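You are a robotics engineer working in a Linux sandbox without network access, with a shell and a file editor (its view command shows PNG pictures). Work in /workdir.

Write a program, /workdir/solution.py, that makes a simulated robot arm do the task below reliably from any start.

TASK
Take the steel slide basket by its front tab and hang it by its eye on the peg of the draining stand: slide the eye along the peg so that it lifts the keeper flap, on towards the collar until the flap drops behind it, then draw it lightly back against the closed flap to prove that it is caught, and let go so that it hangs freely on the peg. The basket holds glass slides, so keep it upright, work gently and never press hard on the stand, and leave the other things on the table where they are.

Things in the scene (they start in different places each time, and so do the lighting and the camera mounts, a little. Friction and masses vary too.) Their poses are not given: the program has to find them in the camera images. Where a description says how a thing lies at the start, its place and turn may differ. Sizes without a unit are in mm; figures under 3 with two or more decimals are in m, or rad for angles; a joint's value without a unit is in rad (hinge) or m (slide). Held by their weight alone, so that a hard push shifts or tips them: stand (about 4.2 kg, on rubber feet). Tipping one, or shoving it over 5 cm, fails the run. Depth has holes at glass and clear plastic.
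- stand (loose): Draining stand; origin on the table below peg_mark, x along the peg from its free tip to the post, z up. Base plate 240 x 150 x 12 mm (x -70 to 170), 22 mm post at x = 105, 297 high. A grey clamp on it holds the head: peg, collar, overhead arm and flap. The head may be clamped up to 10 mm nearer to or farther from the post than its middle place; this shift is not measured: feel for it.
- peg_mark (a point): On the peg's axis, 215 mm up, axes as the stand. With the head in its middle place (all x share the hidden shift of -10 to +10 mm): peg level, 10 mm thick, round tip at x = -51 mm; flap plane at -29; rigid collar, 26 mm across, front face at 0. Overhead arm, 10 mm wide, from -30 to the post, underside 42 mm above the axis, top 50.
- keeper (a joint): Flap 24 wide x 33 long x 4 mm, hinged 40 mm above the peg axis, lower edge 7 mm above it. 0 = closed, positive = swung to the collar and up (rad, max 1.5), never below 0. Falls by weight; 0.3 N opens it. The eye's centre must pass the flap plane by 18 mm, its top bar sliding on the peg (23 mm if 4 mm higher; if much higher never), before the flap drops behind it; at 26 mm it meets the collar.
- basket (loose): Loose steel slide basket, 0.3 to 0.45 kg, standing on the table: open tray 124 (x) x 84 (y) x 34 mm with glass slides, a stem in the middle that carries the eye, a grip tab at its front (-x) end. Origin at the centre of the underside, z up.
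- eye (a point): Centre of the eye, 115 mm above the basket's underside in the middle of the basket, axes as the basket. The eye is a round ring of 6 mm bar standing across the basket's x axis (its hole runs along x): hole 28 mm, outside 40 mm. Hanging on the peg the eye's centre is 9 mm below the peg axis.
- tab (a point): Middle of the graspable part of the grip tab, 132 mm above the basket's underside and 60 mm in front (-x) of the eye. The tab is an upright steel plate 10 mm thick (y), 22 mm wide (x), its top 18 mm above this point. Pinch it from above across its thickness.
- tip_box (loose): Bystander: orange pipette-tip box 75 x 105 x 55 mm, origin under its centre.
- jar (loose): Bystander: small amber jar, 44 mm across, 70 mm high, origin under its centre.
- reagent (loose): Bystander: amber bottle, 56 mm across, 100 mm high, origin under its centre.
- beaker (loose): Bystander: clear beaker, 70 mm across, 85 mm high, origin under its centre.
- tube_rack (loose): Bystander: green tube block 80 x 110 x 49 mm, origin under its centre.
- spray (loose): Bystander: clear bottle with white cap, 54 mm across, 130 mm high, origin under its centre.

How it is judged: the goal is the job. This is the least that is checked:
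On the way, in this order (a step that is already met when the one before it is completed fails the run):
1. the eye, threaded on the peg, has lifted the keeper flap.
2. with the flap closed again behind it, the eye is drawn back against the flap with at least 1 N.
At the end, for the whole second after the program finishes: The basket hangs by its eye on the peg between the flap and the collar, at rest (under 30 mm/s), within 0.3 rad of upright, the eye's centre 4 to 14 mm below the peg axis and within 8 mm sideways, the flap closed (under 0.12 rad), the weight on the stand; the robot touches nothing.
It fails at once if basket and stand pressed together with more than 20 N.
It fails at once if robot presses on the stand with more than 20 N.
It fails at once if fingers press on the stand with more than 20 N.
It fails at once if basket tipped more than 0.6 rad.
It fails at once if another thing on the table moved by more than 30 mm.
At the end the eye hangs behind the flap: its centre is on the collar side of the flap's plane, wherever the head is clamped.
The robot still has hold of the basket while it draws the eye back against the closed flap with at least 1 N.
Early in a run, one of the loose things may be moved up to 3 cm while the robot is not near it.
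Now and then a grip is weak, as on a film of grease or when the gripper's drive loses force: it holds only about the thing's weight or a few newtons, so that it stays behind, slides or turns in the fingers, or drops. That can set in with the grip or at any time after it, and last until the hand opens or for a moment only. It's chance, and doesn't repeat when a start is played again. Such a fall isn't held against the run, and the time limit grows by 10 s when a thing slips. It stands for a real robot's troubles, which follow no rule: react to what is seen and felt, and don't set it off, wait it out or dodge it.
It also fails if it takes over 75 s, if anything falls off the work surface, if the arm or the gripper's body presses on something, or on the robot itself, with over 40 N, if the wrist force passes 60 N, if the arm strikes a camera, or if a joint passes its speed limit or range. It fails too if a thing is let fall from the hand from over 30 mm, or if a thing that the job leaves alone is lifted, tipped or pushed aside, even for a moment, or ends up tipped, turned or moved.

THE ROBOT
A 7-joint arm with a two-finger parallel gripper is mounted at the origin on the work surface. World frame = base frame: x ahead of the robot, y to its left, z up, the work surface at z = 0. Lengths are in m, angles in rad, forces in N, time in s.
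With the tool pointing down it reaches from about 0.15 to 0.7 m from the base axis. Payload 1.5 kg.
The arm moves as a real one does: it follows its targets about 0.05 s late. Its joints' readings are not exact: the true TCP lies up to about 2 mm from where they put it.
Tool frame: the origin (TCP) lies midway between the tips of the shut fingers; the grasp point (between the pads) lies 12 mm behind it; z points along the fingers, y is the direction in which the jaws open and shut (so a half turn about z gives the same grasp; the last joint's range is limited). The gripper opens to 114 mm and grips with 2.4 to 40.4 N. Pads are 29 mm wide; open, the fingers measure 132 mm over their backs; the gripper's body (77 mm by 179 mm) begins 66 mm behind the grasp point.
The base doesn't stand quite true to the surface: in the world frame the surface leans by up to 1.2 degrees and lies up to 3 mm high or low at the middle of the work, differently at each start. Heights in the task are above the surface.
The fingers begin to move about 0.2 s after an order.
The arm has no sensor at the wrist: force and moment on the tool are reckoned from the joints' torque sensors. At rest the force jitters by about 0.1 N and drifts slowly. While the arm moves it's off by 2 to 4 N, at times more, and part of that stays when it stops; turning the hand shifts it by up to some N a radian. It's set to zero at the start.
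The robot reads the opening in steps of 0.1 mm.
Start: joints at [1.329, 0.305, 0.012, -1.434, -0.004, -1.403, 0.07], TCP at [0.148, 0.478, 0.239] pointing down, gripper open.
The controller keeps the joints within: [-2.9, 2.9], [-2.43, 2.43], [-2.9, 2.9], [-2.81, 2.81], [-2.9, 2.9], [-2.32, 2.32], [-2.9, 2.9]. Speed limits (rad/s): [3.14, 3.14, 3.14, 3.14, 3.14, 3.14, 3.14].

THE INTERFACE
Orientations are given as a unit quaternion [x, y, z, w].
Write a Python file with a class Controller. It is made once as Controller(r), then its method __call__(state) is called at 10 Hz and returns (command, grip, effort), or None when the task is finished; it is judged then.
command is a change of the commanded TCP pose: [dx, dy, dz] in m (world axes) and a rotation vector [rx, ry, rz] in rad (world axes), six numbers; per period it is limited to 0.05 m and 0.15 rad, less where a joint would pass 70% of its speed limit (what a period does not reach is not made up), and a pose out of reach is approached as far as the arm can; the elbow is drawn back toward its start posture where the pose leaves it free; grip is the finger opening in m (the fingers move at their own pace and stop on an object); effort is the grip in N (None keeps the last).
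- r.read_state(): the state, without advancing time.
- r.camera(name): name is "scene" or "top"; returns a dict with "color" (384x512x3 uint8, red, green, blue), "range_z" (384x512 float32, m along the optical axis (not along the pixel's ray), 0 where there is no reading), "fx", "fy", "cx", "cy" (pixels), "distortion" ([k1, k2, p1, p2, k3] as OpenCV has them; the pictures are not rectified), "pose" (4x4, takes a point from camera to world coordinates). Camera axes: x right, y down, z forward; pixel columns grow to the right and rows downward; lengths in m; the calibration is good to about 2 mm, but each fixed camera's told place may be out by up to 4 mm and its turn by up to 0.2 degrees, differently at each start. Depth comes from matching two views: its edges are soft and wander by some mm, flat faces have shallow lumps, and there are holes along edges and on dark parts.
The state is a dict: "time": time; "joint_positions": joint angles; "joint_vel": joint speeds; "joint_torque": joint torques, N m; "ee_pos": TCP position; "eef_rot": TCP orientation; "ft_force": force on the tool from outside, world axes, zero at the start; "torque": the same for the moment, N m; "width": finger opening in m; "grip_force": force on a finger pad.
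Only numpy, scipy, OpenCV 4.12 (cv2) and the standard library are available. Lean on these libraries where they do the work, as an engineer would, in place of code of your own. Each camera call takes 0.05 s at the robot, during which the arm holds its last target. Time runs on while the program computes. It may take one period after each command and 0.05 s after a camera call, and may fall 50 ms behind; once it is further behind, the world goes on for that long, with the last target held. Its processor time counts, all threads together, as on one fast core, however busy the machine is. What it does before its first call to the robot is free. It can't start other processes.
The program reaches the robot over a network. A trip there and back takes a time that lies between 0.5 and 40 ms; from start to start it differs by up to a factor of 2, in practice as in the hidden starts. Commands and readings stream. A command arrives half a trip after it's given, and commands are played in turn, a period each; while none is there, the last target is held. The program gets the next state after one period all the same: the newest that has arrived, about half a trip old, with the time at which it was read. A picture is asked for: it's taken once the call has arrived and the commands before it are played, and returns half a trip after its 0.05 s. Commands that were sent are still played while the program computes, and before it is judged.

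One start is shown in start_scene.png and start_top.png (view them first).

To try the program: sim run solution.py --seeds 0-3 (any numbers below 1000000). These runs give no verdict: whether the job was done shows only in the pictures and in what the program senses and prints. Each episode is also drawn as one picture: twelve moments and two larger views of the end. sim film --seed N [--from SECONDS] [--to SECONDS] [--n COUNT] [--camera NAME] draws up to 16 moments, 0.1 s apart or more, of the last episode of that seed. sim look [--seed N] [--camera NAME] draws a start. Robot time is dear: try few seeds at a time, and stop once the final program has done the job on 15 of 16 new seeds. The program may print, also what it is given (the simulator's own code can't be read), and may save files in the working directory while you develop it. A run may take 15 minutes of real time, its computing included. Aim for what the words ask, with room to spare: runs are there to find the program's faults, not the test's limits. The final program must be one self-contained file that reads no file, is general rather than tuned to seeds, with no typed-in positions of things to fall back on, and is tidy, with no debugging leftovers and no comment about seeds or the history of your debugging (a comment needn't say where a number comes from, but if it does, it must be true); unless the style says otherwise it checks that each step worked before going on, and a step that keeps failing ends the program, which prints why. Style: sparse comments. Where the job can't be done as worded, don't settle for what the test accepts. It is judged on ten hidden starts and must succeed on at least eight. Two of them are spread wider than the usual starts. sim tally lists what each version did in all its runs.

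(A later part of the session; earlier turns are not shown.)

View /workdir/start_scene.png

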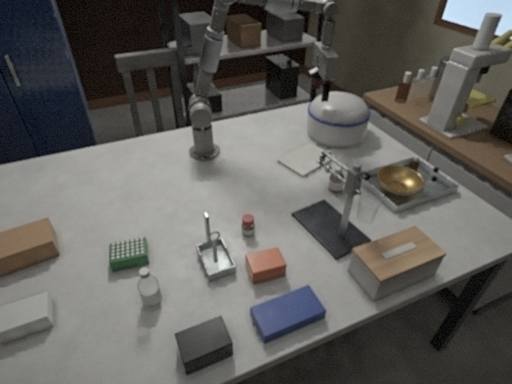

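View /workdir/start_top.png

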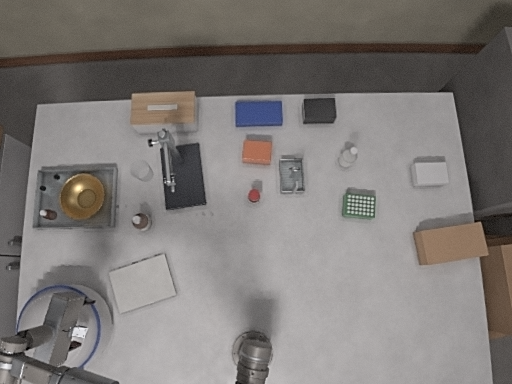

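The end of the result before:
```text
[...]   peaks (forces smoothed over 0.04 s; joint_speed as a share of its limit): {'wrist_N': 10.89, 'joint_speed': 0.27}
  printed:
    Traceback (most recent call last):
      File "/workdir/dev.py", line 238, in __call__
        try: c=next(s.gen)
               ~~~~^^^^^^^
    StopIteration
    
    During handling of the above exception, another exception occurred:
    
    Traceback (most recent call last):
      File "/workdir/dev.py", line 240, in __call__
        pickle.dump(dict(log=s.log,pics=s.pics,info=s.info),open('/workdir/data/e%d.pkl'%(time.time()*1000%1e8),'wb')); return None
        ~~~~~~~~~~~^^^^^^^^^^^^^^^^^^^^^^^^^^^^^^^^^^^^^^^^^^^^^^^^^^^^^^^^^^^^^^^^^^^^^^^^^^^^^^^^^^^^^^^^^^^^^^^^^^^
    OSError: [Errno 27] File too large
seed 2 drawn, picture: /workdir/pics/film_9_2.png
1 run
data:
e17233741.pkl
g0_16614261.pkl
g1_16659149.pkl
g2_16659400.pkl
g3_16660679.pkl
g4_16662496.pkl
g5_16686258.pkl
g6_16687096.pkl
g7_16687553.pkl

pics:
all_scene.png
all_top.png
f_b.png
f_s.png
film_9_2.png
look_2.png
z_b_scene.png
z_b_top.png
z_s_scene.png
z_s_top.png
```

View /workdir/pics/film_9_2.png

```bash
cd /workdir; ls -la data/e*; cat > rec.py <<'E'
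import pickle,glob,numpy as np
u=pickle._Unpickler(open(glob.glob('data/e*.pkl')[0],'rb'))
try:u.load()
except Exception as e: print(type(e))
st=u.metastack+[u.stack]
log=[x for l in st for x in l if isinstance(x,list) and len(x)>100][0]
pics=[x for l in st for x in l if isinstance(x,dict) and 'tag' in x and 'top' in x]
print(len(log),[p['tag'] for p in pics])
pickle.dump((log,pics),open('data/rec.pk','wb'))
np.set_printoptions(precision=2,suppress=True,linewidth=200,floatmode='fixed',sign=' ')
for l in log: print('%5.2f %-6s'%(l['time'],l['tag']),(l['ee_pos']*1e3).round(1),((l['cmd']-l['ee_pos'])*1e3).round(1),l['ft_force'],l['torque'],'%.1f %.0f'%(l['width']*1e3,l['grip_force']))
E
python3 rec.py | tr -s ' ' > o.txt; awk 'NR<70 && NR%3==0 || NR>=70' o.txt
```

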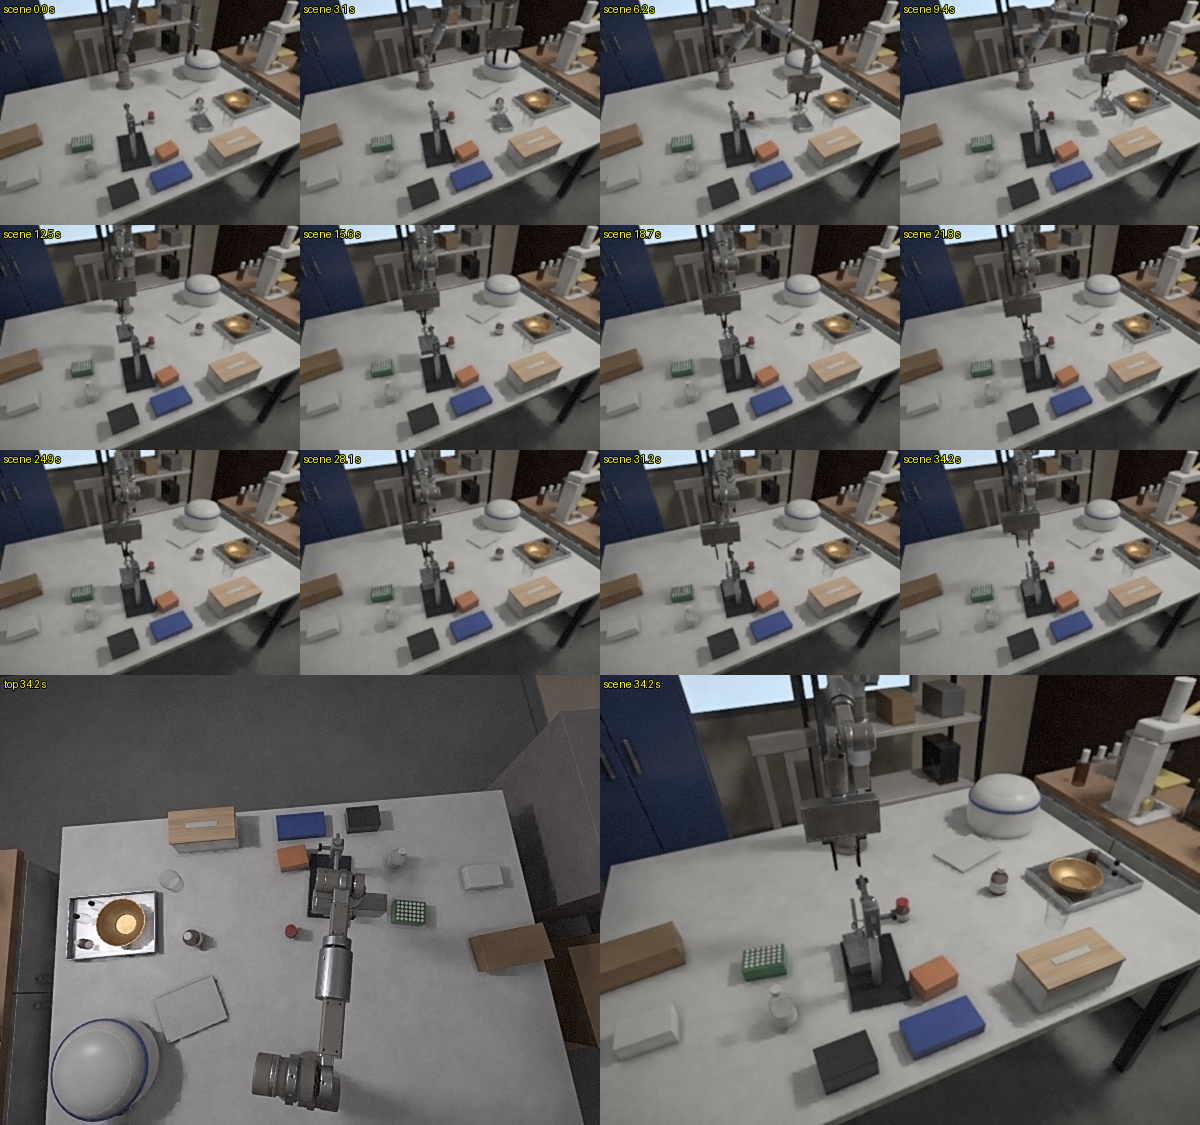

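```text
-rw-r--r-- 1 agent agent 67108864 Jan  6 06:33 data/e17233741.pkl
 0.00 go [ 145.80 479.20 238.20] [ 0.00 0.00 9.50] [ 0.00 0.00 0.00] [ 0.00 0.01 -0.00] 114.2 0
 0.88 go [ 146.80 478.80 286.50] [-1.00 0.50 42.20] [ 0.30 -1.46 -0.45] [ 0.07 -0.00 -0.10] 108.1 0
 1.18 go [ 147.20 478.10 340.90] [ 5.40 -2.30 -2.70] [ 0.30 -1.06 1.24] [-0.03 -0.03 -0.06] 74.9 0
 1.48 go [ 166.50 469.50 338.50] [ 19.90 -11.00 -0.90] [-1.21 -0.23 -1.76] [ 0.16 0.06 -0.11] 60.1 0
 1.77 go [ 214.00 444.40 337.80] [ 29.10 -14.80 -0.90] [-0.68 0.03 0.67] [ 0.00 -0.06 -0.04] 60.0 0
 2.08 go [ 276.90 408.90 337.70] [ 35.20 -14.60 -1.70] [-1.05 -0.77 -0.73] [ 0.07 -0.02 -0.12] 60.0 0
 2.38 go [ 347.60 373.20 336.90] [ 33.60 -14.10 -1.90] [-1.47 -1.20 0.46] [ 0.00 -0.07 -0.15] 60.0 0
 2.67 go [ 412.30 339.80 336.00] [25.50 -9.70 -1.80] [-0.76 -1.00 0.12] [-0.01 -0.06 -0.06] 60.0 0
 2.98 go [ 460.20 313.50 335.50] [11.60 -0.70 -1.70] [-0.54 -1.86 -0.96] [ 0.11 -0.06 -0.02] 60.0 0
 3.27 go [ 480.00 306.20 334.40] [ 0.80 2.80 -5.30] [-0.46 -1.93 0.09] [ 0.00 -0.11 -0.04] 60.0 0
 3.58 go [ 493.30 308.20 309.80] [ 17.90 -4.50 -38.00] [-0.92 -1.42 1.34] [-0.03 -0.03 -0.05] 60.0 0
 3.88 go [ 532.50 301.50 236.00] [ 15.90 -4.20 -34.60] [-0.77 -2.19 0.33] [ 0.03 -0.05 -0.01] 60.0 0
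 4.17 go [ 559.70 293.50 186.00] [-2.00 2.30 -2.10] [-1.36 -1.79 -0.16] [-0.08 -0.10 -0.10] 60.0 0
 4.47 down [ 558.40 297.20 182.10] [-0.70 -1.40 -0.50] [ 0.45 -0.60 0.36] [ 0.02 0.04 0.08] 60.0 0
 5.00 down [ 559.70 294.40 172.30] [ -1.90 1.90 -18.40] [-0.98 0.13 -1.17] [ 0.07 -0.10 -0.10] 60.0 0
 5.30 down [ 559.70 294.90 140.00] [ -1.70 1.70 -13.90] [-1.60 -0.61 0.55] [-0.06 -0.04 -0.11] 60.0 0
 5.60 down [ 559.90 295.20 124.20] [-1.90 1.50 -0.30] [-1.47 -0.82 0.40] [-0.03 -0.07 -0.09] 60.0 0
 5.90 close [ 559.80 295.10 122.90] [-1.80 1.60 1.00] [-1.91 -0.73 1.52] [-0.11 -0.03 -0.15] 60.0 0
 6.20 close [ 559.60 295.00 121.70] [-1.60 1.70 2.20] [-0.39 -0.63 0.59] [-0.07 -0.02 -0.04] 43.1 0
 6.50 close [ 559.70 294.70 123.60] [-1.70 1.90 0.30] [-2.18 -3.90 -1.56] [ 0.12 -0.21 -0.15] 9.8 41
 6.80 close [ 559.60 294.90 123.50] [-1.60 1.80 0.40] [-0.51 -2.19 -2.02] [ 0.07 -0.07 -0.03] 9.8 40
 7.33 lift [ 559.50 295.20 123.90] [-1.50 1.40 6.90] [-1.58 -0.00 -3.78] [ 0.05 -0.09 -0.16] 9.8 40
 7.62 lift [ 558.90 294.20 138.30] [-1.00 2.10 5.60] [-1.27 -1.35 -4.52] [ 0.17 -0.01 -0.07] 9.8 40
 7.72 lift [ 559.90 295.00 143.40] [-2.00 1.40 0.50] [-0.50 -1.33 -5.49] [ 0.29 0.03 -0.02] 9.8 40
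 7.83 lift [ 558.10 294.00 144.30] [-0.30 2.40 -0.40] [-1.85 -1.65 -4.46] [ 0.01 0.31 -0.06] 9.8 40
 7.92 lift [ 559.10 294.30 144.40] [-1.20 2.00 -0.50] [-0.51 -1.81 -4.19] [ 0.17 0.09 -0.02] 9.8 40
 8.03 lift [ 559.00 294.50 144.20] [-1.10 1.80 -0.30] [-0.59 -2.03 -3.74] [ 0.08 0.26 0.02] 9.8 40
 8.12 lift [ 559.70 294.80 144.20] [-1.80 1.60 -0.30] [-1.12 -1.02 -2.76] [-0.00 0.12 -0.08] 9.8 40
 8.22 carry [ 559.70 294.80 144.20] [-1.80 1.50 2.10] [-1.52 -1.44 -4.05] [ 0.06 0.16 -0.08] 9.8 40
 8.56 carry [ 559.80 294.90 144.80] [-2.00 1.30 8.60] [-1.20 -1.31 -5.17] [ 0.20 0.05 -0.08] 9.8 40
 8.66 carry [ 558.40 294.30 148.20] [-0.60 1.80 16.30] [-1.03 -0.65 -5.62] [ 0.08 0.26 -0.04] 9.8 40
 8.76 carry [ 559.10 294.30 157.50] [-1.40 1.50 20.90] [-1.42 -1.86 -6.06] [ 0.22 0.05 -0.07] 9.8 40
 8.86 carry [ 559.50 294.30 170.90] [-1.80 1.30 23.00] [-0.71 -1.02 -5.25] [ 0.14 0.14 -0.04] 9.8 40
 8.96 carry [ 559.50 294.20 185.90] [-2.00 1.20 23.40] [-1.46 -0.59 -5.38] [ 0.14 0.11 -0.07] 9.8 40
 9.06 carry [ 559.50 293.90 201.70] [-2.10 1.30 21.60] [-0.43 -0.40 -4.39] [ 0.07 0.17 -0.04] 9.8 40
 9.16 carry [ 559.60 293.70 216.80] [-2.20 1.30 17.50] [-0.85 -2.21 -4.43] [ 0.13 0.13 -0.03] 9.8 40
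 9.26 carry [ 559.60 293.40 229.70] [-2.20 1.40 11.70] [-0.76 -1.50 -5.38] [ 0.20 0.12 -0.03] 9.8 40
 9.36 carry [ 559.50 293.30 239.00] [-2.20 1.50 4.80] [-0.74 -0.04 -2.88] [-0.03 0.14 -0.07] 9.8 40
 9.46 carry [ 559.40 293.30 243.80] [-2.60 0.40 0.10] [-0.99 -2.21 -2.93] [ 0.06 0.15 -0.01] 9.8 40
 9.56 carry [ 559.10 293.10 244.70] [-3.70 -2.80 -0.90] [-2.45 -2.29 -4.22] [ 0.12 0.17 -0.12] 9.8 40
 9.66 carry [ 559.40 291.90 245.70] [-6.50 -7.20 -2.00] [ 0.01 -1.18 -3.78] [ 0.15 0.11 0.00] 9.8 40
 9.76 carry [ 557.30 287.90 245.40] [ -7.60 -10.90 -1.90] [-1.06 0.24 -4.35] [ 0.07 0.05 -0.12] 9.8 40
 9.86 carry [ 553.00 281.40 244.50] [ -7.60 -14.10 -1.10] [ 0.24 -0.28 -5.04] [ 0.17 0.25 0.04] 9.8 40
 9.96 carry [ 549.70 272.00 244.30] [ -9.40 -16.50 -1.10] [-0.47 -1.70 -4.92] [ 0.21 0.08 -0.02] 9.8 40
10.06 carry [ 545.00 261.00 244.20] [-10.60 -19.00 -1.30] [-1.08 -0.37 -4.92] [ 0.14 0.11 -0.08] 9.8 40
10.16 carry [ 539.60 248.50 244.10] [-11.80 -21.80 -1.50] [-0.21 0.62 -4.10] [ 0.08 0.17 -0.01] 9.8 40
10.26 carry [ 533.40 234.10 244.00] [-12.90 -24.10 -1.70] [-1.01 -0.11 -5.39] [ 0.18 0.10 -0.07] 9.8 40
10.36 carry [ 526.50 218.10 243.90] [-13.90 -26.20 -1.90] [-0.65 -1.61 -4.42] [ 0.17 0.15 -0.02] 9.8 40
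10.46 carry [ 519.00 200.70 243.70] [-14.70 -27.90 -2.00] [-1.78 0.25 -4.35] [ 0.07 0.11 -0.14] 9.8 40
10.56 carry [ 511.00 182.00 243.50] [-15.40 -29.30 -2.20] [-1.65 -0.57 -4.04] [ 0.07 0.12 -0.11] 9.8 40
10.66 carry [ 502.50 162.20 243.30] [-15.90 -30.40 -2.40] [ 0.04 0.69 -3.53] [-0.03 0.21 -0.01] 9.8 40
10.76 carry [ 493.60 141.70 243.10] [-16.20 -31.20 -2.50] [-1.07 -1.47 -4.47] [ 0.15 0.16 -0.03] 9.8 40
10.86 carry [ 484.50 120.50 242.80] [-16.50 -31.50 -2.60] [-1.10 1.16 -3.84] [-0.02 0.17 -0.10] 9.8 40
10.96 carry [ 475.20 99.00 242.50] [-16.50 -31.50 -2.70] [-0.04 -1.42 -2.88] [-0.01 0.24 0.03] 9.8 40
11.06 carry [ 465.80 77.40 242.20] [-16.40 -31.20 -2.80] [-0.59 -0.72 -5.24] [ 0.16 0.16 -0.02] 9.8 40
11.16 carry [ 456.50 55.90 241.90] [-16.10 -30.40 -2.90] [ 0.65 -1.24 -4.06] [ 0.08 0.24 0.09] 9.8 40
11.26 carry [ 447.30 34.70 241.60] [-15.60 -29.40 -2.90] [ 1.36 -0.42 -4.65] [ 0.05 0.27 0.12] 9.8 40
11.36 carry [ 438.40 14.10 241.20] [-15.00 -28.00 -2.90] [-1.59 -0.30 -4.06] [ 0.02 0.17 -0.11] 9.8 40
11.46 carry [429.70 -5.70 240.90] [-14.20 -26.30 -2.90] [-1.15 -0.21 -3.51] [-0.04 0.19 -0.09] 9.8 40
11.56 carry [421.60 -24.40 240.60] [-13.30 -24.20 -2.90] [-1.17 -0.52 -5.23] [ 0.09 0.18 -0.08] 9.8 40
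11.66 carry [413.90 -42.00 240.30] [-12.30 -21.90 -2.90] [-0.29 -1.54 -3.96] [ 0.03 0.22 -0.00] 9.8 40
11.76 carry [406.90 -58.10 240.00] [-11.10 -19.40 -2.90] [ 0.25 -1.18 -3.57] [-0.02 0.26 0.06] 9.8 40
11.86 carry [400.50 -72.60 239.80] [ -9.90 -16.60 -2.80] [-2.16 0.32 -5.06] [ 0.03 0.13 -0.17] 9.8 40
11.96 carry [394.90 -85.40 239.50] [ -8.50 -13.50 -2.80] [ 0.12 -0.81 -4.18] [ 0.02 0.22 0.02] 9.8 40
12.06 carry [390.20 -96.40 239.20] [ -7.10 -10.30 -2.60] [-1.40 -1.70 -4.60] [ 0.08 0.18 -0.06] 9.8 40
12.16 carry [ 386.40 -105.40 238.50] [-5.70 -6.90 -2.00] [-1.27 -0.81 -3.93] [-0.02 0.19 -0.08] 9.8 40
12.26 carry [ 383.30 -112.50 237.70] [-4.10 -3.20 -1.30] [-1.35 -1.47 -5.57] [ 0.16 0.14 -0.07] 9.8 40
12.36 carry [ 381.30 -117.10 237.30] [-2.50 0.30 -0.80] [ 0.35 -0.60 -2.99] [-0.15 0.29 0.01] 9.8 40
12.46 carry [ 380.20 -119.20 237.00] [-1.50 2.40 -0.50] [-1.18 -1.29 -3.51] [-0.07 0.19 -0.06] 9.8 40
12.56 carry [ 380.10 -119.30 236.80] [-1.40 2.50 -0.40] [-0.55 -0.95 -4.50] [ 0.03 0.20 -0.04] 9.8 40
12.66 carry [ 380.70 -117.90 236.70] [-2.00 1.20 -0.30] [-0.46 -2.40 -3.50] [ 0.06 0.18 -0.00] 9.8 40
12.76 carry [ 381.30 -116.00 236.70] [-2.60 -0.70 -0.20] [-1.08 -0.45 -4.61] [ 0.29 0.07 -0.07] 9.8 40
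12.86 carry [ 380.90 -117.20 236.70] [-2.20 0.40 -0.30] [-1.43 -2.06 -3.51] [ 0.00 0.18 -0.06] 9.8 40
12.96 carry [ 380.80 -117.70 236.70] [-0.30 0.70 -0.80] [-0.44 -1.23 -4.30] [ 0.07 0.17 -0.02] 9.8 40
13.29 carry [ 380.70 -118.40 236.70] [ 4.60 0.50 -2.10] [-1.03 -1.28 -3.96] [ 0.07 0.19 -0.05] 9.8 40
13.39 carry [ 382.00 -118.80 235.70] [11.00 -0.30 -3.40] [-2.51 -1.99 -3.98] [ 0.12 0.24 -0.09] 9.8 40
13.49 carry [ 388.00 -119.90 233.70] [14.60 -0.70 -4.10] [-1.64 -0.06 -3.41] [-0.02 0.30 -0.08] 9.8 40
13.59 carry [ 398.10 -121.30 231.60] [15.20 -1.10 -5.00] [-1.11 -1.23 -4.21] [ 0.10 0.17 -0.05] 9.8 40
13.69 carry [ 408.70 -122.90 228.50] [15.30 -1.20 -5.00] [-1.09 -1.30 -4.91] [ 0.16 0.18 -0.06] 9.8 40
13.79 carry [ 420.00 -124.70 225.30] [13.60 -1.00 -4.60] [-0.33 -1.20 -4.22] [ 0.06 0.15 -0.02] 9.8 40
13.89 carry [ 430.40 -126.40 222.20] [10.80 -0.60 -3.70] [-1.07 -0.98 -3.84] [ 0.03 0.12 -0.08] 9.8 40
13.99 carry [ 439.30 -127.80 219.60] [ 6.90 0.10 -2.50] [-1.84 -1.01 -5.14] [ 0.11 0.01 -0.15] 9.8 40
14.09 carry [ 445.70 -128.80 217.80] [ 2.10 0.80 -1.20] [ 0.40 -1.23 -3.69] [-0.01 0.10 -0.00] 9.8 40
14.19 carry [ 449.20 -129.30 216.90] [-1.30 1.30 -0.20] [-0.11 -1.77 -4.14] [ 0.05 0.07 -0.04] 9.8 40
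14.29 carry [ 449.90 -129.20 216.80] [-2.10 1.20 -0.10] [-1.25 -0.68 -4.95] [ 0.11 0.07 -0.08] 9.8 40
14.39 carry [ 449.90 -129.40 216.70] [-2.00 1.40 -0.00] [-1.18 -0.76 -3.94] [ 0.06 0.19 -0.07] 9.8 40
14.49 carry [ 450.10 -129.50 216.60] [-2.30 1.50 0.00] [-0.72 -1.06 -4.50] [ 0.09 0.15 -0.05] 9.8 40
14.59 carry [ 450.40 -129.60 216.60] [-2.50 1.60 0.10] [-0.88 0.15 -3.81] [-0.02 0.14 -0.10] 9.8 40
14.69 in [ 450.40 -129.60 216.50] [-1.60 1.50 0.20] [-0.62 -0.40 -4.34] [ 0.07 0.20 -0.04] 9.8 40
15.02 in [ 450.60 -129.70 216.50] [-0.80 1.40 0.10] [-1.53 -0.50 -4.56] [ 0.06 0.13 -0.08] 9.8 40
15.12 in [ 450.90 -129.70 216.50] [-0.10 1.20 0.20] [-2.25 0.05 -4.60] [ 0.04 0.05 -0.19] 9.8 40
15.22 in [ 451.00 -129.70 216.50] [ 0.80 1.00 0.20] [-2.41 0.09 -4.66] [ 0.03 0.10 -0.20] 9.8 40
15.32 in [ 452.00 -129.90 217.40] [ 0.80 1.00 -0.70] [-1.74 0.36 -3.92] [-0.02 0.17 -0.15] 9.8 40
15.42 in [ 453.60 -130.20 218.30] [ 0.20 1.20 -1.70] [ 0.16 -0.65 -3.14] [-0.02 0.21 0.01] 9.8 40
15.52 in [ 454.70 -130.30 218.10] [ 0.10 1.20 -1.40] [-1.70 0.32 -2.81] [-0.08 0.15 -0.14] 9.8 40
15.62 in [ 455.90 -130.50 217.60] [-0.10 1.20 -0.90] [-1.39 -0.57 -3.97] [ 0.04 0.14 -0.12] 9.8 40
15.72 in [ 457.00 -130.70 217.30] [-0.20 1.20 -0.60] [-1.78 -1.81 -4.68] [ 0.14 0.11 -0.12] 9.8 40
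15.82 in [ 458.00 -130.90 217.10] [-0.30 1.30 -0.40] [-2.61 0.52 -4.86] [ 0.07 0.08 -0.21] 9.8 40
15.92 in [ 459.00 -131.10 217.00] [-0.30 1.30 -0.30] [-2.12 0.53 -3.44] [-0.05 0.11 -0.16] 9.8 40
16.02 in [ 460.00 -131.30 216.90] [-0.30 1.30 -0.30] [-1.95 -1.03 -2.41] [-0.08 0.14 -0.13] 9.8 40
16.12 in [ 461.00 -131.40 216.90] [-0.30 1.30 -0.20] [-1.94 -0.60 -3.33] [ 0.00 0.11 -0.15] 9.8 40
16.22 in [ 462.00 -131.60 216.90] [-0.30 1.30 -0.20] [-0.42 -2.11 -3.47] [ 0.05 0.20 0.00] 9.8 40
16.32 in [ 463.00 -131.80 216.90] [-0.30 1.30 -0.30] [-0.54 -0.96 -4.50] [ 0.10 0.16 -0.02] 9.8 40
16.42 in [ 464.00 -131.90 217.00] [-0.30 1.30 -0.30] [-0.46 -0.85 -5.42] [ 0.15 0.14 -0.01] 9.8 40
16.52 in [ 465.00 -132.10 217.00] [-0.40 1.30 -0.30] [-0.44 -1.41 -4.81] [ 0.12 0.17 -0.01] 9.8 40
16.62 in [ 465.90 -132.30 217.00] [-0.30 1.30 -0.30] [-1.88 -0.13 -4.34] [ 0.03 0.14 -0.15] 9.8 40
16.72 in [ 466.60 -132.70 216.90] [ 0.10 1.50 -0.20] [-1.48 -1.73 -4.94] [ 0.12 0.24 -0.05] 9.8 40
16.82 in [ 467.40 -133.00 216.80] [ 0.20 1.70 -0.10] [-2.69 -2.41 -4.82] [ 0.08 0.24 -0.13] 9.8 40
16.92 in [ 468.30 -133.40 216.80] [ 0.20 2.00 -0.10] [-2.45 -2.60 -3.54] [-0.02 0.31 -0.11] 9.8 40
17.02 in [ 469.80 -133.90 217.00] [-0.20 2.30 -0.30] [-1.01 -1.09 -6.28] [ 0.16 0.15 -0.06] 9.8 40
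17.12 in [ 470.60 -134.10 217.10] [-0.10 2.30 -0.40] [-1.88 -1.06 -4.84] [-0.02 0.25 -0.11] 9.8 40
17.22 in [ 471.70 -134.30 217.00] [-0.20 2.40 -0.30] [-2.09 -0.98 -5.12] [ 0.06 0.17 -0.16] 9.8 40
17.32 in [ 472.60 -134.50 217.00] [-0.10 2.40 -0.30] [-2.05 -1.14 -4.56] [-0.03 0.22 -0.13] 9.8 40
17.42 in [ 473.50 -134.60 217.00] [-0.00 2.30 -0.30] [-2.12 -1.90 -5.69] [ 0.03 0.20 -0.13] 9.8 40
17.52 in [ 474.30 -134.70 217.00] [ 0.20 2.30 -0.30] [-1.53 -2.26 -5.91] [ 0.02 0.31 -0.08] 9.8 40
17.62 in [ 475.20 -134.80 216.90] [ 0.20 2.20 -0.20] [-1.51 -2.92 -4.94] [-0.09 0.38 -0.04] 9.8 40
17.72 in [ 476.20 -134.90 216.90] [ 0.30 2.10 -0.20] [-2.50 -2.61 -4.62] [-0.19 0.40 -0.13] 9.8 40
17.82 in [ 477.20 -135.00 216.90] [ 0.30 2.10 -0.20] [-3.56 -2.38 -4.37] [-0.26 0.42 -0.23] 9.8 40
17.92 in [ 478.20 -135.20 216.90] [ 0.20 2.10 -0.20] [-2.65 -2.91 -5.14] [-0.19 0.46 -0.13] 9.8 40
18.02 in [ 479.30 -135.40 216.90] [ 0.10 2.20 -0.20] [-1.97 -3.50 -4.43] [-0.25 0.49 -0.08] 9.8 40
18.12 in [ 480.40 -135.70 217.00] [ 0.00 2.20 -0.30] [-2.91 -1.83 -4.16] [-0.32 0.45 -0.19] 9.8 40
18.22 in [ 481.50 -135.80 217.10] [-0.10 2.20 -0.30] [-2.27 -2.17 -3.05] [-0.37 0.51 -0.13] 9.8 40
18.32 in [ 482.40 -136.00 217.10] [ 0.00 2.20 -0.40] [-3.06 -1.29 -3.46] [-0.38 0.51 -0.19] 9.8 40
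18.42 in [ 483.30 -136.10 217.10] [ 0.00 2.20 -0.30] [-3.80 -1.68 -4.36] [-0.29 0.44 -0.23] 9.8 40
18.52 in [ 484.30 -136.30 217.10] [ 0.10 2.20 -0.30] [-3.51 -1.94 -4.80] [-0.26 0.47 -0.22] 9.8 40
18.62 in [ 485.30 -136.40 217.10] [ 0.00 2.10 -0.30] [-3.65 -1.49 -5.14] [-0.25 0.44 -0.24] 9.8 40
18.72 in [ 486.30 -136.60 217.10] [ 0.00 2.10 -0.30] [-3.24 -2.87 -4.87] [-0.23 0.47 -0.17] 9.8 40
18.82 in [ 487.30 -136.70 217.10] [-0.00 2.10 -0.40] [-2.79 -1.35 -3.96] [-0.33 0.48 -0.16] 9.8 40
18.92 in [ 488.30 -136.90 217.10] [-0.00 2.10 -0.40] [-3.43 -1.23 -4.42] [-0.30 0.48 -0.22] 9.8 40
19.02 in [ 489.40 -137.10 217.20] [-0.10 2.10 -0.40] [-3.33 -2.04 -4.88] [-0.29 0.43 -0.21] 9.8 40
19.12 in [ 490.30 -137.20 217.20] [-0.00 2.10 -0.40] [-4.50 -2.27 -5.08] [-0.26 0.48 -0.27] 9.8 40
19.22 in [ 491.20 -137.30 217.10] [ 0.00 2.00 -0.30] [-3.50 -2.56 -4.23] [-0.37 0.55 -0.19] 9.8 40
19.32 in [ 492.20 -137.40 217.00] [-0.90 2.20 -0.30] [-2.91 -2.50 -4.02] [-0.42 0.61 -0.16] 9.8 40
19.42 in [ 492.90 -137.50 217.00] [-1.70 2.20 -0.20] [-2.56 -3.93 -5.31] [-0.36 0.52 -0.14] 9.8 40
19.52 in [ 493.00 -137.50 217.00] [-1.80 2.20 -0.20] [-2.21 -3.41 -5.38] [-0.41 0.53 -0.16] 9.8 40
19.62 in [ 493.10 -137.50 217.00] [-1.80 2.20 -0.20] [-2.92 -3.47 -5.10] [-0.44 0.53 -0.21] 9.8 40
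19.72 in [ 493.10 -137.50 216.90] [-1.80 2.20 -0.20] [-2.88 -3.82 -5.07] [-0.47 0.54 -0.19] 9.8 40
19.82 lower [ 493.10 -137.40 216.90] [-1.80 2.20 -0.70] [-2.79 -3.84 -5.06] [-0.47 0.56 -0.19] 9.8 40
20.14 lower [ 493.10 -137.40 216.90] [-1.80 2.20 -1.20] [-3.16 -4.14 -5.26] [-0.53 0.60 -0.23] 9.8 40
20.24 lower [ 493.10 -137.40 216.90] [-1.80 2.20 -1.70] [-3.65 -4.03 -5.40] [-0.51 0.68 -0.22] 9.8 40
20.34 lower [ 493.30 -137.50 216.90] [-2.10 2.20 -2.10] [-4.34 -4.21 -5.47] [-0.48 0.79 -0.21] 9.8 40
20.44 lower [ 493.90 -137.50 216.70] [-2.60 2.30 -2.40] [-4.22 -4.44 -4.65] [-0.53 0.82 -0.20] 9.8 40
20.54 lower [ 494.50 -137.60 216.30] [-3.20 2.40 -2.50] [-3.53 -5.41 -4.28] [-0.50 0.61 -0.20] 9.8 40
20.64 lower [ 494.90 -137.60 215.70] [-3.60 2.40 -2.40] [-2.80 -4.89 -3.37] [-0.63 0.41 -0.26] 9.8 40
20.74 lower [ 495.10 -137.40 215.10] [-3.80 2.20 -2.30] [-2.72 -5.23 -3.16] [-0.67 0.20 -0.34] 9.8 40
20.84 lower [ 495.10 -137.20 214.50] [-3.80 2.00 -2.20] [-2.06 -5.53 -3.32] [-0.68 0.12 -0.33] 9.8 40
20.94 lower [ 494.90 -137.00 213.80] [-3.60 1.80 -2.00] [-1.82 -4.55 -3.18] [-0.74 0.12 -0.32] 9.8 40
21.04 lower [ 494.80 -136.80 213.20] [-3.50 1.70 -1.90] [-1.20 -3.15 -3.46] [-0.70 0.13 -0.32] 9.8 40
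21.14 lower [ 494.60 -136.60 212.30] [-3.30 1.40 -1.50] [-1.00 -3.90 -2.92] [-0.70 0.15 -0.27] 9.8 40
21.24 lower [ 494.30 -136.30 211.50] [-3.00 1.20 -1.30] [-1.73 -4.19 -3.33] [-0.63 0.12 -0.31] 9.8 40
21.34 lower [ 494.10 -136.10 210.80] [-2.80 1.00 -1.10] [-1.10 -4.04 -3.37] [-0.57 0.10 -0.27] 9.8 40
21.44 lower [ 493.80 -135.90 210.30] [-2.50 0.80 -1.00] [-0.35 -4.10 -3.83] [-0.54 0.09 -0.21] 9.8 40
21.54 lower [ 493.50 -135.70 209.70] [-2.20 0.60 -0.90] [-0.85 -3.92 -3.17] [-0.57 0.11 -0.23] 9.8 40
21.64 lower [ 493.20 -135.60 209.10] [-1.90 0.50 -0.80] [-0.71 -4.76 -2.98] [-0.47 0.15 -0.17] 9.8 40
21.74 lower [ 493.00 -135.50 208.60] [-1.70 0.40 -0.90] [-0.84 -3.57 -2.87] [-0.45 0.15 -0.19] 9.8 40
21.84 lower [ 492.90 -135.50 208.20] [-1.50 0.30 -0.90] [-0.40 -4.17 -3.52] [-0.32 0.12 -0.13] 9.8 40
21.94 lower [ 492.70 -135.30 207.70] [-1.30 0.20 -0.90] [ 0.08 -5.01 -3.20] [-0.24 0.13 -0.04] 9.8 40
22.04 lower [ 492.40 -135.10 207.20] [-1.10 0.00 -0.90] [-0.74 -4.81 -4.07] [-0.21 0.15 -0.09] 9.8 40
22.14 lower [ 492.50 -134.90 206.50] [-1.10 -0.20 -0.70] [-1.04 -2.87 -3.12] [-0.31 0.26 -0.11] 9.8 40
22.24 lower [ 492.70 -134.60 205.90] [-1.40 -0.50 -0.60] [-0.82 -2.38 -3.29] [-0.34 0.30 -0.10] 9.8 40
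22.34 lower [ 493.00 -134.40 205.40] [-1.70 -0.70 -0.60] [-1.26 -2.79 -3.73] [-0.23 0.29 -0.12] 9.8 40
22.44 lower [ 493.40 -134.20 204.90] [-2.00 -0.90 -0.60] [-2.16 -5.01 -4.43] [-0.18 0.29 -0.13] 9.8 40
22.54 lower [ 493.70 -134.00 204.40] [-2.40 -1.00 -0.70] [-1.95 -4.47 -4.73] [-0.16 0.29 -0.13] 9.8 40
22.64 lower [ 493.90 -133.90 204.00] [-2.60 -1.10 -0.70] [-1.84 -3.58 -4.73] [-0.00 0.21 -0.10] 9.8 40
22.74 lower [ 494.10 -134.00 203.70] [-2.80 -1.10 -0.90] [-1.45 -2.84 -3.59] [ 0.05 0.18 -0.06] 9.8 40
22.84 lower [ 494.30 -133.50 203.30] [-2.90 -1.50 -0.50] [-1.11 -1.72 -4.02] [-0.06 0.17 -0.08] 9.8 40
22.94 lower [ 494.20 -133.20 202.90] [-2.90 -1.80 -0.10] [-0.43 -1.57 -3.59] [ 0.04 0.16 -0.02] 9.8 40
23.04 lower [ 494.00 -134.10 203.00] [-2.60 -0.90 -0.20] [-1.04 -1.01 -2.98] [-0.03 0.17 -0.08] 9.8 40
23.14 lower [ 493.60 -135.20 203.00] [-2.30 0.20 -0.20] [-1.43 -1.93 -2.64] [-0.04 0.16 -0.07] 9.8 40
23.24 lower [ 493.50 -135.90 203.00] [-2.10 0.90 -0.20] [-1.28 -0.93 -3.54] [-0.01 0.14 -0.08] 9.8 40
23.34 raise [ 493.40 -136.30 203.00] [-2.00 1.30 0.30] [-1.70 -0.22 -3.91] [ 0.00 0.14 -0.15] 9.8 40
23.44 raise [ 493.30 -136.60 203.00] [-1.90 1.50 0.80] [-1.94 -1.12 -3.50] [ 0.01 0.14 -0.13] 9.8 40
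23.54 raise [ 493.00 -136.70 203.00] [-1.60 1.70 1.20] [-1.14 -0.99 -3.11] [-0.04 0.14 -0.07] 9.8 40
23.64 raise [ 492.30 -136.70 203.00] [-1.00 1.60 1.80] [-1.37 -0.32 -4.32] [ 0.04 0.15 -0.09] 9.8 40
23.74 collar [ 491.90 -136.70 203.00] [ 0.40 1.50 1.70] [-1.27 -1.06 -4.12] [ 0.07 0.14 -0.07] 9.8 40
23.84 collar [ 491.60 -136.80 203.20] [ 1.70 1.40 1.50] [-1.77 -2.11 -3.06] [ 0.04 0.22 -0.06] 9.8 40
23.94 collar [ 493.20 -137.50 204.60] [ 1.10 1.90 0.20] [-0.67 0.12 -4.14] [-0.01 0.12 -0.05] 9.8 40
24.04 collar [ 494.60 -137.70 205.20] [ 0.60 2.00 -0.40] [-1.25 -0.14 -4.39] [ 0.04 0.14 -0.08] 9.8 40
24.14 collar [ 496.00 -137.40 205.10] [ 0.20 1.50 -0.30] [ 0.18 -0.84 -3.68] [ 0.05 0.18 0.01] 9.8 40
24.24 collar [ 497.30 -137.50 205.10] [-0.00 1.40 -0.30] [-0.16 -0.32 -3.78] [ 0.01 0.19 -0.01] 9.8 40
24.34 collar [ 498.40 -137.60 205.10] [-0.20 1.40 -0.30] [-1.15 -1.94 -4.00] [ 0.08 0.14 -0.04] 9.8 40
24.44 collar [ 499.50 -137.70 205.10] [-0.20 1.30 -0.30] [-0.51 -1.40 -4.29] [ 0.08 0.17 -0.01] 9.8 40
24.54 collar [ 500.50 -137.90 205.10] [-0.30 1.30 -0.20] [-1.18 -1.50 -3.67] [ 0.05 0.15 -0.07] 9.8 40
24.64 collar [ 501.50 -138.00 205.10] [-0.30 1.30 -0.20] [-1.10 -1.95 -3.20] [ 0.04 0.17 -0.05] 9.8 40
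24.74 collar [ 502.50 -138.20 205.10] [-0.30 1.30 -0.30] [-1.88 -1.79 -3.98] [ 0.08 0.12 -0.13] 9.8 40
24.84 collar [ 503.50 -138.30 205.10] [-0.30 1.30 -0.30] [-2.00 -1.38 -3.81] [ 0.06 0.10 -0.13] 9.8 40
24.94 collar [ 504.50 -138.50 205.10] [-0.30 1.30 -0.30] [-0.72 -2.10 -3.89] [ 0.07 0.17 -0.01] 9.8 40
25.04 collar [ 505.50 -138.70 205.10] [-0.30 1.30 -0.30] [-1.27 -1.40 -5.10] [ 0.15 0.12 -0.06] 9.8 40
25.14 collar [ 506.50 -138.80 205.10] [-0.30 1.30 -0.30] [-0.67 -0.98 -4.60] [ 0.10 0.16 -0.04] 9.8 40
25.24 collar [ 507.50 -139.00 205.10] [-0.30 1.30 -0.30] [-1.02 -0.88 -5.41] [ 0.17 0.13 -0.05] 9.8 40
25.34 collar [ 508.40 -139.20 205.10] [-0.30 1.30 -0.30] [-0.96 -1.13 -5.92] [ 0.20 0.11 -0.06] 9.8 40
25.44 collar [ 509.40 -139.30 205.10] [-0.30 1.30 -0.30] [-2.53 -0.85 -4.49] [ 0.08 0.07 -0.19] 9.8 40
25.54 collar [ 510.40 -139.50 205.10] [-0.30 1.30 -0.30] [-2.21 -1.84 -2.89] [ 0.02 0.14 -0.13] 9.8 40
25.64 collar [ 511.40 -139.70 205.10] [-0.30 1.30 -0.30] [-1.88 -1.36 -3.66] [ 0.05 0.12 -0.11] 9.8 40
25.74 collar [ 512.40 -139.80 205.10] [-0.30 1.30 -0.30] [-1.29 -1.09 -4.29] [ 0.08 0.14 -0.09] 9.8 40
25.84 collar [ 512.80 -140.00 205.10] [ 0.20 1.30 -0.30] [-1.88 -1.13 -3.74] [ 0.08 0.32 -0.05] 9.8 40
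25.94 collar [ 512.90 -140.20 205.10] [ 1.10 1.40 -0.30] [-2.73 -1.23 -2.12] [ 0.15 0.63 0.06] 9.8 40
26.04 collar [ 512.90 -140.20 205.20] [ 2.10 1.20 -0.30] [-4.63 -0.37 -0.84] [ 0.22 1.01 0.12] 9.8 40
26.14 collar [ 513.00 -140.30 205.20] [ 3.00 1.10 -0.40] [-6.83 -0.63 0.17] [ 0.34 1.34 0.17] 9.8 40
26.24 collar [ 513.00 -140.40 205.30] [ 3.00 1.20 -0.50] [-8.89 -0.41 0.69] [ 0.44 1.52 0.12] 9.8 40
26.34 collar [ 513.00 -140.40 205.30] [ 2.90 1.20 -0.50] [-10.11 -0.47 0.09] [ 0.54 1.56 0.10] 9.8 40
26.44 collar [ 513.00 -140.40 205.30] [ 2.90 1.20 -0.50] [-10.16 -0.41 0.15] [ 0.54 1.55 0.11] 9.8 40
26.54 collar [ 513.00 -140.40 205.30] [ 2.90 1.20 -0.50] [-10.26 -0.63 0.05] [ 0.56 1.57 0.11] 9.8 40
26.64 collar [ 513.00 -140.40 205.30] [ 3.00 1.20 -0.50] [-10.35 -0.88 0.15] [ 0.58 1.57 0.09] 9.8 40
26.74 back [ 513.00 -140.40 205.30] [ 2.00 1.40 -0.50] [-10.46 -0.95 0.19] [ 0.57 1.56 0.10] 9.8 40
27.07 back [ 513.00 -140.40 205.30] [ 1.00 1.50 -0.50] [-10.60 -0.93 0.29] [ 0.58 1.55 0.08] 9.8 40
27.18 back [ 513.00 -140.40 205.30] [-0.00 1.70 -0.50] [-10.57 -0.90 0.30] [ 0.58 1.58 0.08] 9.8 40
27.27 back [ 513.00 -140.40 205.30] [-1.00 1.90 -0.40] [-10.96 -1.02 1.42] [ 0.55 1.50 0.05] 9.8 40
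27.38 back [ 513.00 -140.40 205.10] [-2.00 2.00 -0.30] [-10.54 -0.35 0.01] [ 0.51 1.32 -0.03] 9.8 40
27.48 back [ 513.00 -140.30 204.80] [-2.90 2.10 0.00] [-8.38 -2.11 0.44] [ 0.43 1.15 0.05] 9.8 40
27.57 back [ 513.00 -140.30 204.60] [-3.90 2.20 0.30] [-6.38 -1.76 -0.55] [ 0.36 0.98 0.06] 9.8 40
27.68 back [ 512.90 -140.20 204.30] [-4.80 2.40 0.50] [-4.61 -0.93 -1.07] [ 0.22 0.82 0.05] 9.8 40
27.77 back [ 512.90 -140.00 204.10] [-5.70 2.30 0.70] [-2.71 -1.02 -2.33] [ 0.05 0.50 -0.01] 9.8 40
27.88 back [ 512.60 -139.80 204.10] [-6.40 2.30 0.80] [-1.14 -1.90 -3.35] [ 0.02 0.07 -0.09] 9.8 40
27.98 back [ 510.30 -139.50 204.30] [-5.10 2.10 0.50] [-0.45 -0.10 -4.09] [ 0.05 0.26 -0.01] 9.8 40
28.07 back [ 508.70 -139.50 204.70] [-3.60 2.10 0.10] [ 0.48 -0.38 -4.59] [ 0.05 0.19 0.03] 9.8 40
28.18 back [ 507.50 -139.20 205.00] [-2.40 1.80 -0.20] [-0.12 -0.52 -3.79] [ 0.04 0.28 0.02] 9.8 40
28.27 back [ 507.60 -139.10 205.10] [-2.50 1.70 -0.30] [-0.57 -1.50 -3.42] [ 0.05 0.18 -0.01] 9.8 40
28.38 back [ 507.50 -139.00 205.10] [-2.30 1.60 -0.30] [-0.21 -1.29 -3.80] [ 0.06 0.18 0.02] 9.8 40
28.48 back [ 507.20 -138.90 205.10] [-2.10 1.50 -0.30] [ 0.45 -1.26 -4.28] [ 0.08 0.20 0.06] 9.8 40
28.57 mid [ 507.20 -138.90 205.10] [-1.10 1.40 -0.30] [ 0.35 -1.71 -4.30] [ 0.11 0.20 0.07] 9.8 40
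28.90 mid [ 506.90 -138.90 205.10] [ 0.20 1.10 -0.30] [ 0.62 -1.32 -3.60] [ 0.03 0.21 0.06] 9.8 40
29.00 mid [ 506.50 -138.80 205.10] [ 1.60 0.90 -0.30] [ 0.02 -1.16 -4.22] [ 0.08 0.20 0.02] 9.8 40
29.10 mid [ 507.10 -138.90 205.90] [ 2.00 0.80 -1.10] [-0.14 -2.35 -3.89] [ 0.15 0.28 0.07] 9.8 40
29.20 mid [ 509.30 -139.40 206.50] [ 0.80 1.20 -1.70] [-0.88 -2.57 -3.76] [ 0.09 0.09 -0.04] 9.8 40
29.30 mid [ 510.40 -139.50 206.10] [ 0.60 1.20 -1.30] [-2.04 -1.92 -4.98] [ 0.13 0.12 -0.09] 9.8 40
29.40 mid [ 512.00 -139.30 205.70] [ 0.00 0.80 -0.80] [-2.36 -0.94 -3.88] [ 0.06 0.09 -0.15] 9.8 40
29.50 mid [ 512.90 -139.30 205.40] [ 0.10 0.60 -0.50] [-2.75 -1.96 -2.36] [ 0.06 0.22 -0.09] 9.8 40
29.60 mid [ 513.00 -139.40 205.20] [ 1.10 0.60 -0.40] [-4.62 -0.35 -1.77] [ 0.17 0.52 -0.05] 9.8 40
29.70 mid [ 513.00 -139.50 205.30] [ 2.00 0.50 -0.40] [-6.15 0.00 -0.84] [ 0.35 0.92 0.04] 9.8 40
29.80 mid [ 513.10 -139.60 205.30] [ 2.90 0.40 -0.50] [-8.95 0.17 0.79] [ 0.47 1.24 0.04] 9.8 40
29.90 mid [ 513.10 -139.70 205.40] [ 2.90 0.50 -0.60] [-10.95 0.63 0.81] [ 0.58 1.39 0.01] 9.8 40
30.00 mid [ 513.10 -139.70 205.50] [ 2.90 0.50 -0.60] [-11.26 0.35 1.64] [ 0.58 1.51 0.04] 9.8 40
30.10 mid [ 513.10 -139.70 205.50] [ 2.90 0.50 -0.60] [-11.13 0.40 1.56] [ 0.61 1.50 0.05] 9.8 40
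30.20 low [ 513.10 -139.70 205.40] [ 2.90 0.60 -1.10] [-11.11 0.45 1.59] [ 0.61 1.53 0.06] 9.8 40
30.30 low [ 513.10 -139.70 205.50] [ 2.90 0.60 -1.60] [-11.12 0.48 1.64] [ 0.60 1.50 0.06] 9.8 40
30.40 low [ 513.10 -139.70 205.40] [ 2.90 0.60 -2.10] [-11.13 0.44 1.65] [ 0.61 1.51 0.06] 9.8 40
30.50 low [ 513.10 -139.80 205.40] [ 2.90 0.60 -2.50] [-11.68 0.49 1.99] [ 0.63 1.54 0.05] 9.8 40
30.60 open [ 513.10 -139.80 205.40] [ 2.90 0.60 -2.50] [-12.17 0.64 2.52] [ 0.66 1.63 0.07] 9.8 40
30.70 open [ 513.10 -139.80 205.30] [ 2.90 0.60 -2.50] [-12.44 0.64 2.60] [ 0.67 1.70 0.08] 9.8 40
30.80 open [ 513.10 -139.80 205.30] [ 2.90 0.60 -2.50] [-12.38 0.67 2.61] [ 0.70 1.68 0.09] 9.8 40
30.90 open [ 523.50 -142.70 206.40] [-7.50 3.50 -3.60] [-0.45 -1.81 2.18] [-0.06 -0.09 -0.02] 16.0 0
31.00 open [ 520.20 -144.70 206.20] [-4.20 5.50 -3.30] [-1.90 -2.89 0.07] [-0.23 0.01 -0.11] 26.6 1
31.10 open [ 518.90 -150.10 206.20] [-2.90 10.90 -3.40] [-1.82 -4.33 0.13] [-0.34 0.01 -0.07] 37.8 1
31.20 open [ 517.90 -154.50 206.40] [-1.90 15.30 -3.50] [-1.79 -7.80 1.96] [-1.21 0.22 -0.08] 47.6 3
31.30 open [ 517.70 -155.40 206.40] [-1.70 16.30 -3.50] [-1.89 -7.09 2.18] [-1.27 0.22 -0.09] 49.7 4
31.40 open [ 517.70 -155.60 206.40] [-1.70 16.40 -3.50] [-1.56 -6.67 1.79] [-1.24 0.21 -0.06] 49.9 3
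31.50 open [ 517.60 -155.60 206.40] [-1.60 16.40 -3.50] [-1.40 -6.67 1.83] [-1.23 0.22 -0.07] 49.9 3
31.60 open [ 517.60 -155.60 206.40] [-3.10 16.70 -2.30] [-1.41 -6.50 1.62] [-1.20 0.23 -0.07] 49.9 3
31.70 open [ 517.60 -155.60 206.30] [-7.40 17.30 1.20] [-1.71 -6.58 4.28] [-1.16 0.18 -0.08] 49.9 3
31.80 open [ 517.50 -155.50 206.40] [-13.80 18.30 6.40] [ 2.01 -6.86 -1.89] [-1.44 -0.44 -0.21] 49.9 3
31.90 open [ 512.10 -154.30 208.00] [-16.60 18.30 11.30] [ 1.36 -8.51 -4.06] [-1.39 -0.45 -0.23] 49.9 3
32.00 open [ 502.40 -146.00 212.90] [-15.50 11.30 13.40] [-2.63 -3.14 -1.23] [ 0.09 -0.11 -0.12] 50.0 0
32.10 open [ 498.80 -134.60 220.20] [-19.90 1.20 12.60] [ 2.67 1.07 -1.02] [ 0.42 -0.36 -0.00] 50.0 0
32.20 open [ 485.30 -135.10 228.40] [-13.00 2.60 9.70] [-2.56 -1.47 -0.01] [ 0.05 0.06 -0.05] 50.0 0
32.30 open [ 478.40 -134.30 235.30] [-10.40 2.60 6.20] [-0.33 -1.57 -1.44] [ 0.18 -0.06 -0.00] 50.0 0
32.40 open [ 472.50 -132.00 240.20] [-6.10 0.50 2.50] [-2.51 -0.96 -1.33] [ 0.26 -0.14 -0.15] 50.0 0
32.50 open [ 469.20 -132.30 242.80] [-2.70 0.70 -0.10] [-1.70 -2.12 0.09] [ 0.08 -0.04 -0.06] 50.0 0
32.60 open [ 468.40 -132.40 243.20] [-1.90 0.80 -0.50] [-1.59 -2.31 -0.41] [ 0.10 -0.07 -0.07] 50.0 0
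32.70 open [ 468.70 -132.50 243.10] [-2.20 1.00 -0.40] [-1.22 -1.33 -0.16] [ 0.05 -0.07 -0.07] 50.0 0
33.02 open [ 468.40 -132.70 243.10] [-2.00 1.10 -0.40] [-0.97 -0.91 0.24] [ 0.02 -0.03 -0.06] 50.0 0
33.12 open [ 468.40 -132.80 243.10] [-1.90 1.20 -0.40] [-1.36 -1.14 -0.01] [ 0.03 -0.06 -0.10] 50.0 0
33.46 open [ 468.30 -132.80 243.20] [-1.90 1.30 -0.50] [-1.57 -1.39 -0.11] [ 0.05 -0.09 -0.11] 50.0 0
33.56 open [ 468.30 -132.80 243.20] [-1.90 1.30 -0.50] [-1.76 -1.15 -0.04] [ 0.03 -0.10 -0.12] 50.0 0
33.88 open [ 468.20 -133.00 243.20] [-1.70 1.50 -0.50] [-1.24 -1.79 0.55] [ 0.01 -0.06 -0.07] 50.0 0
```

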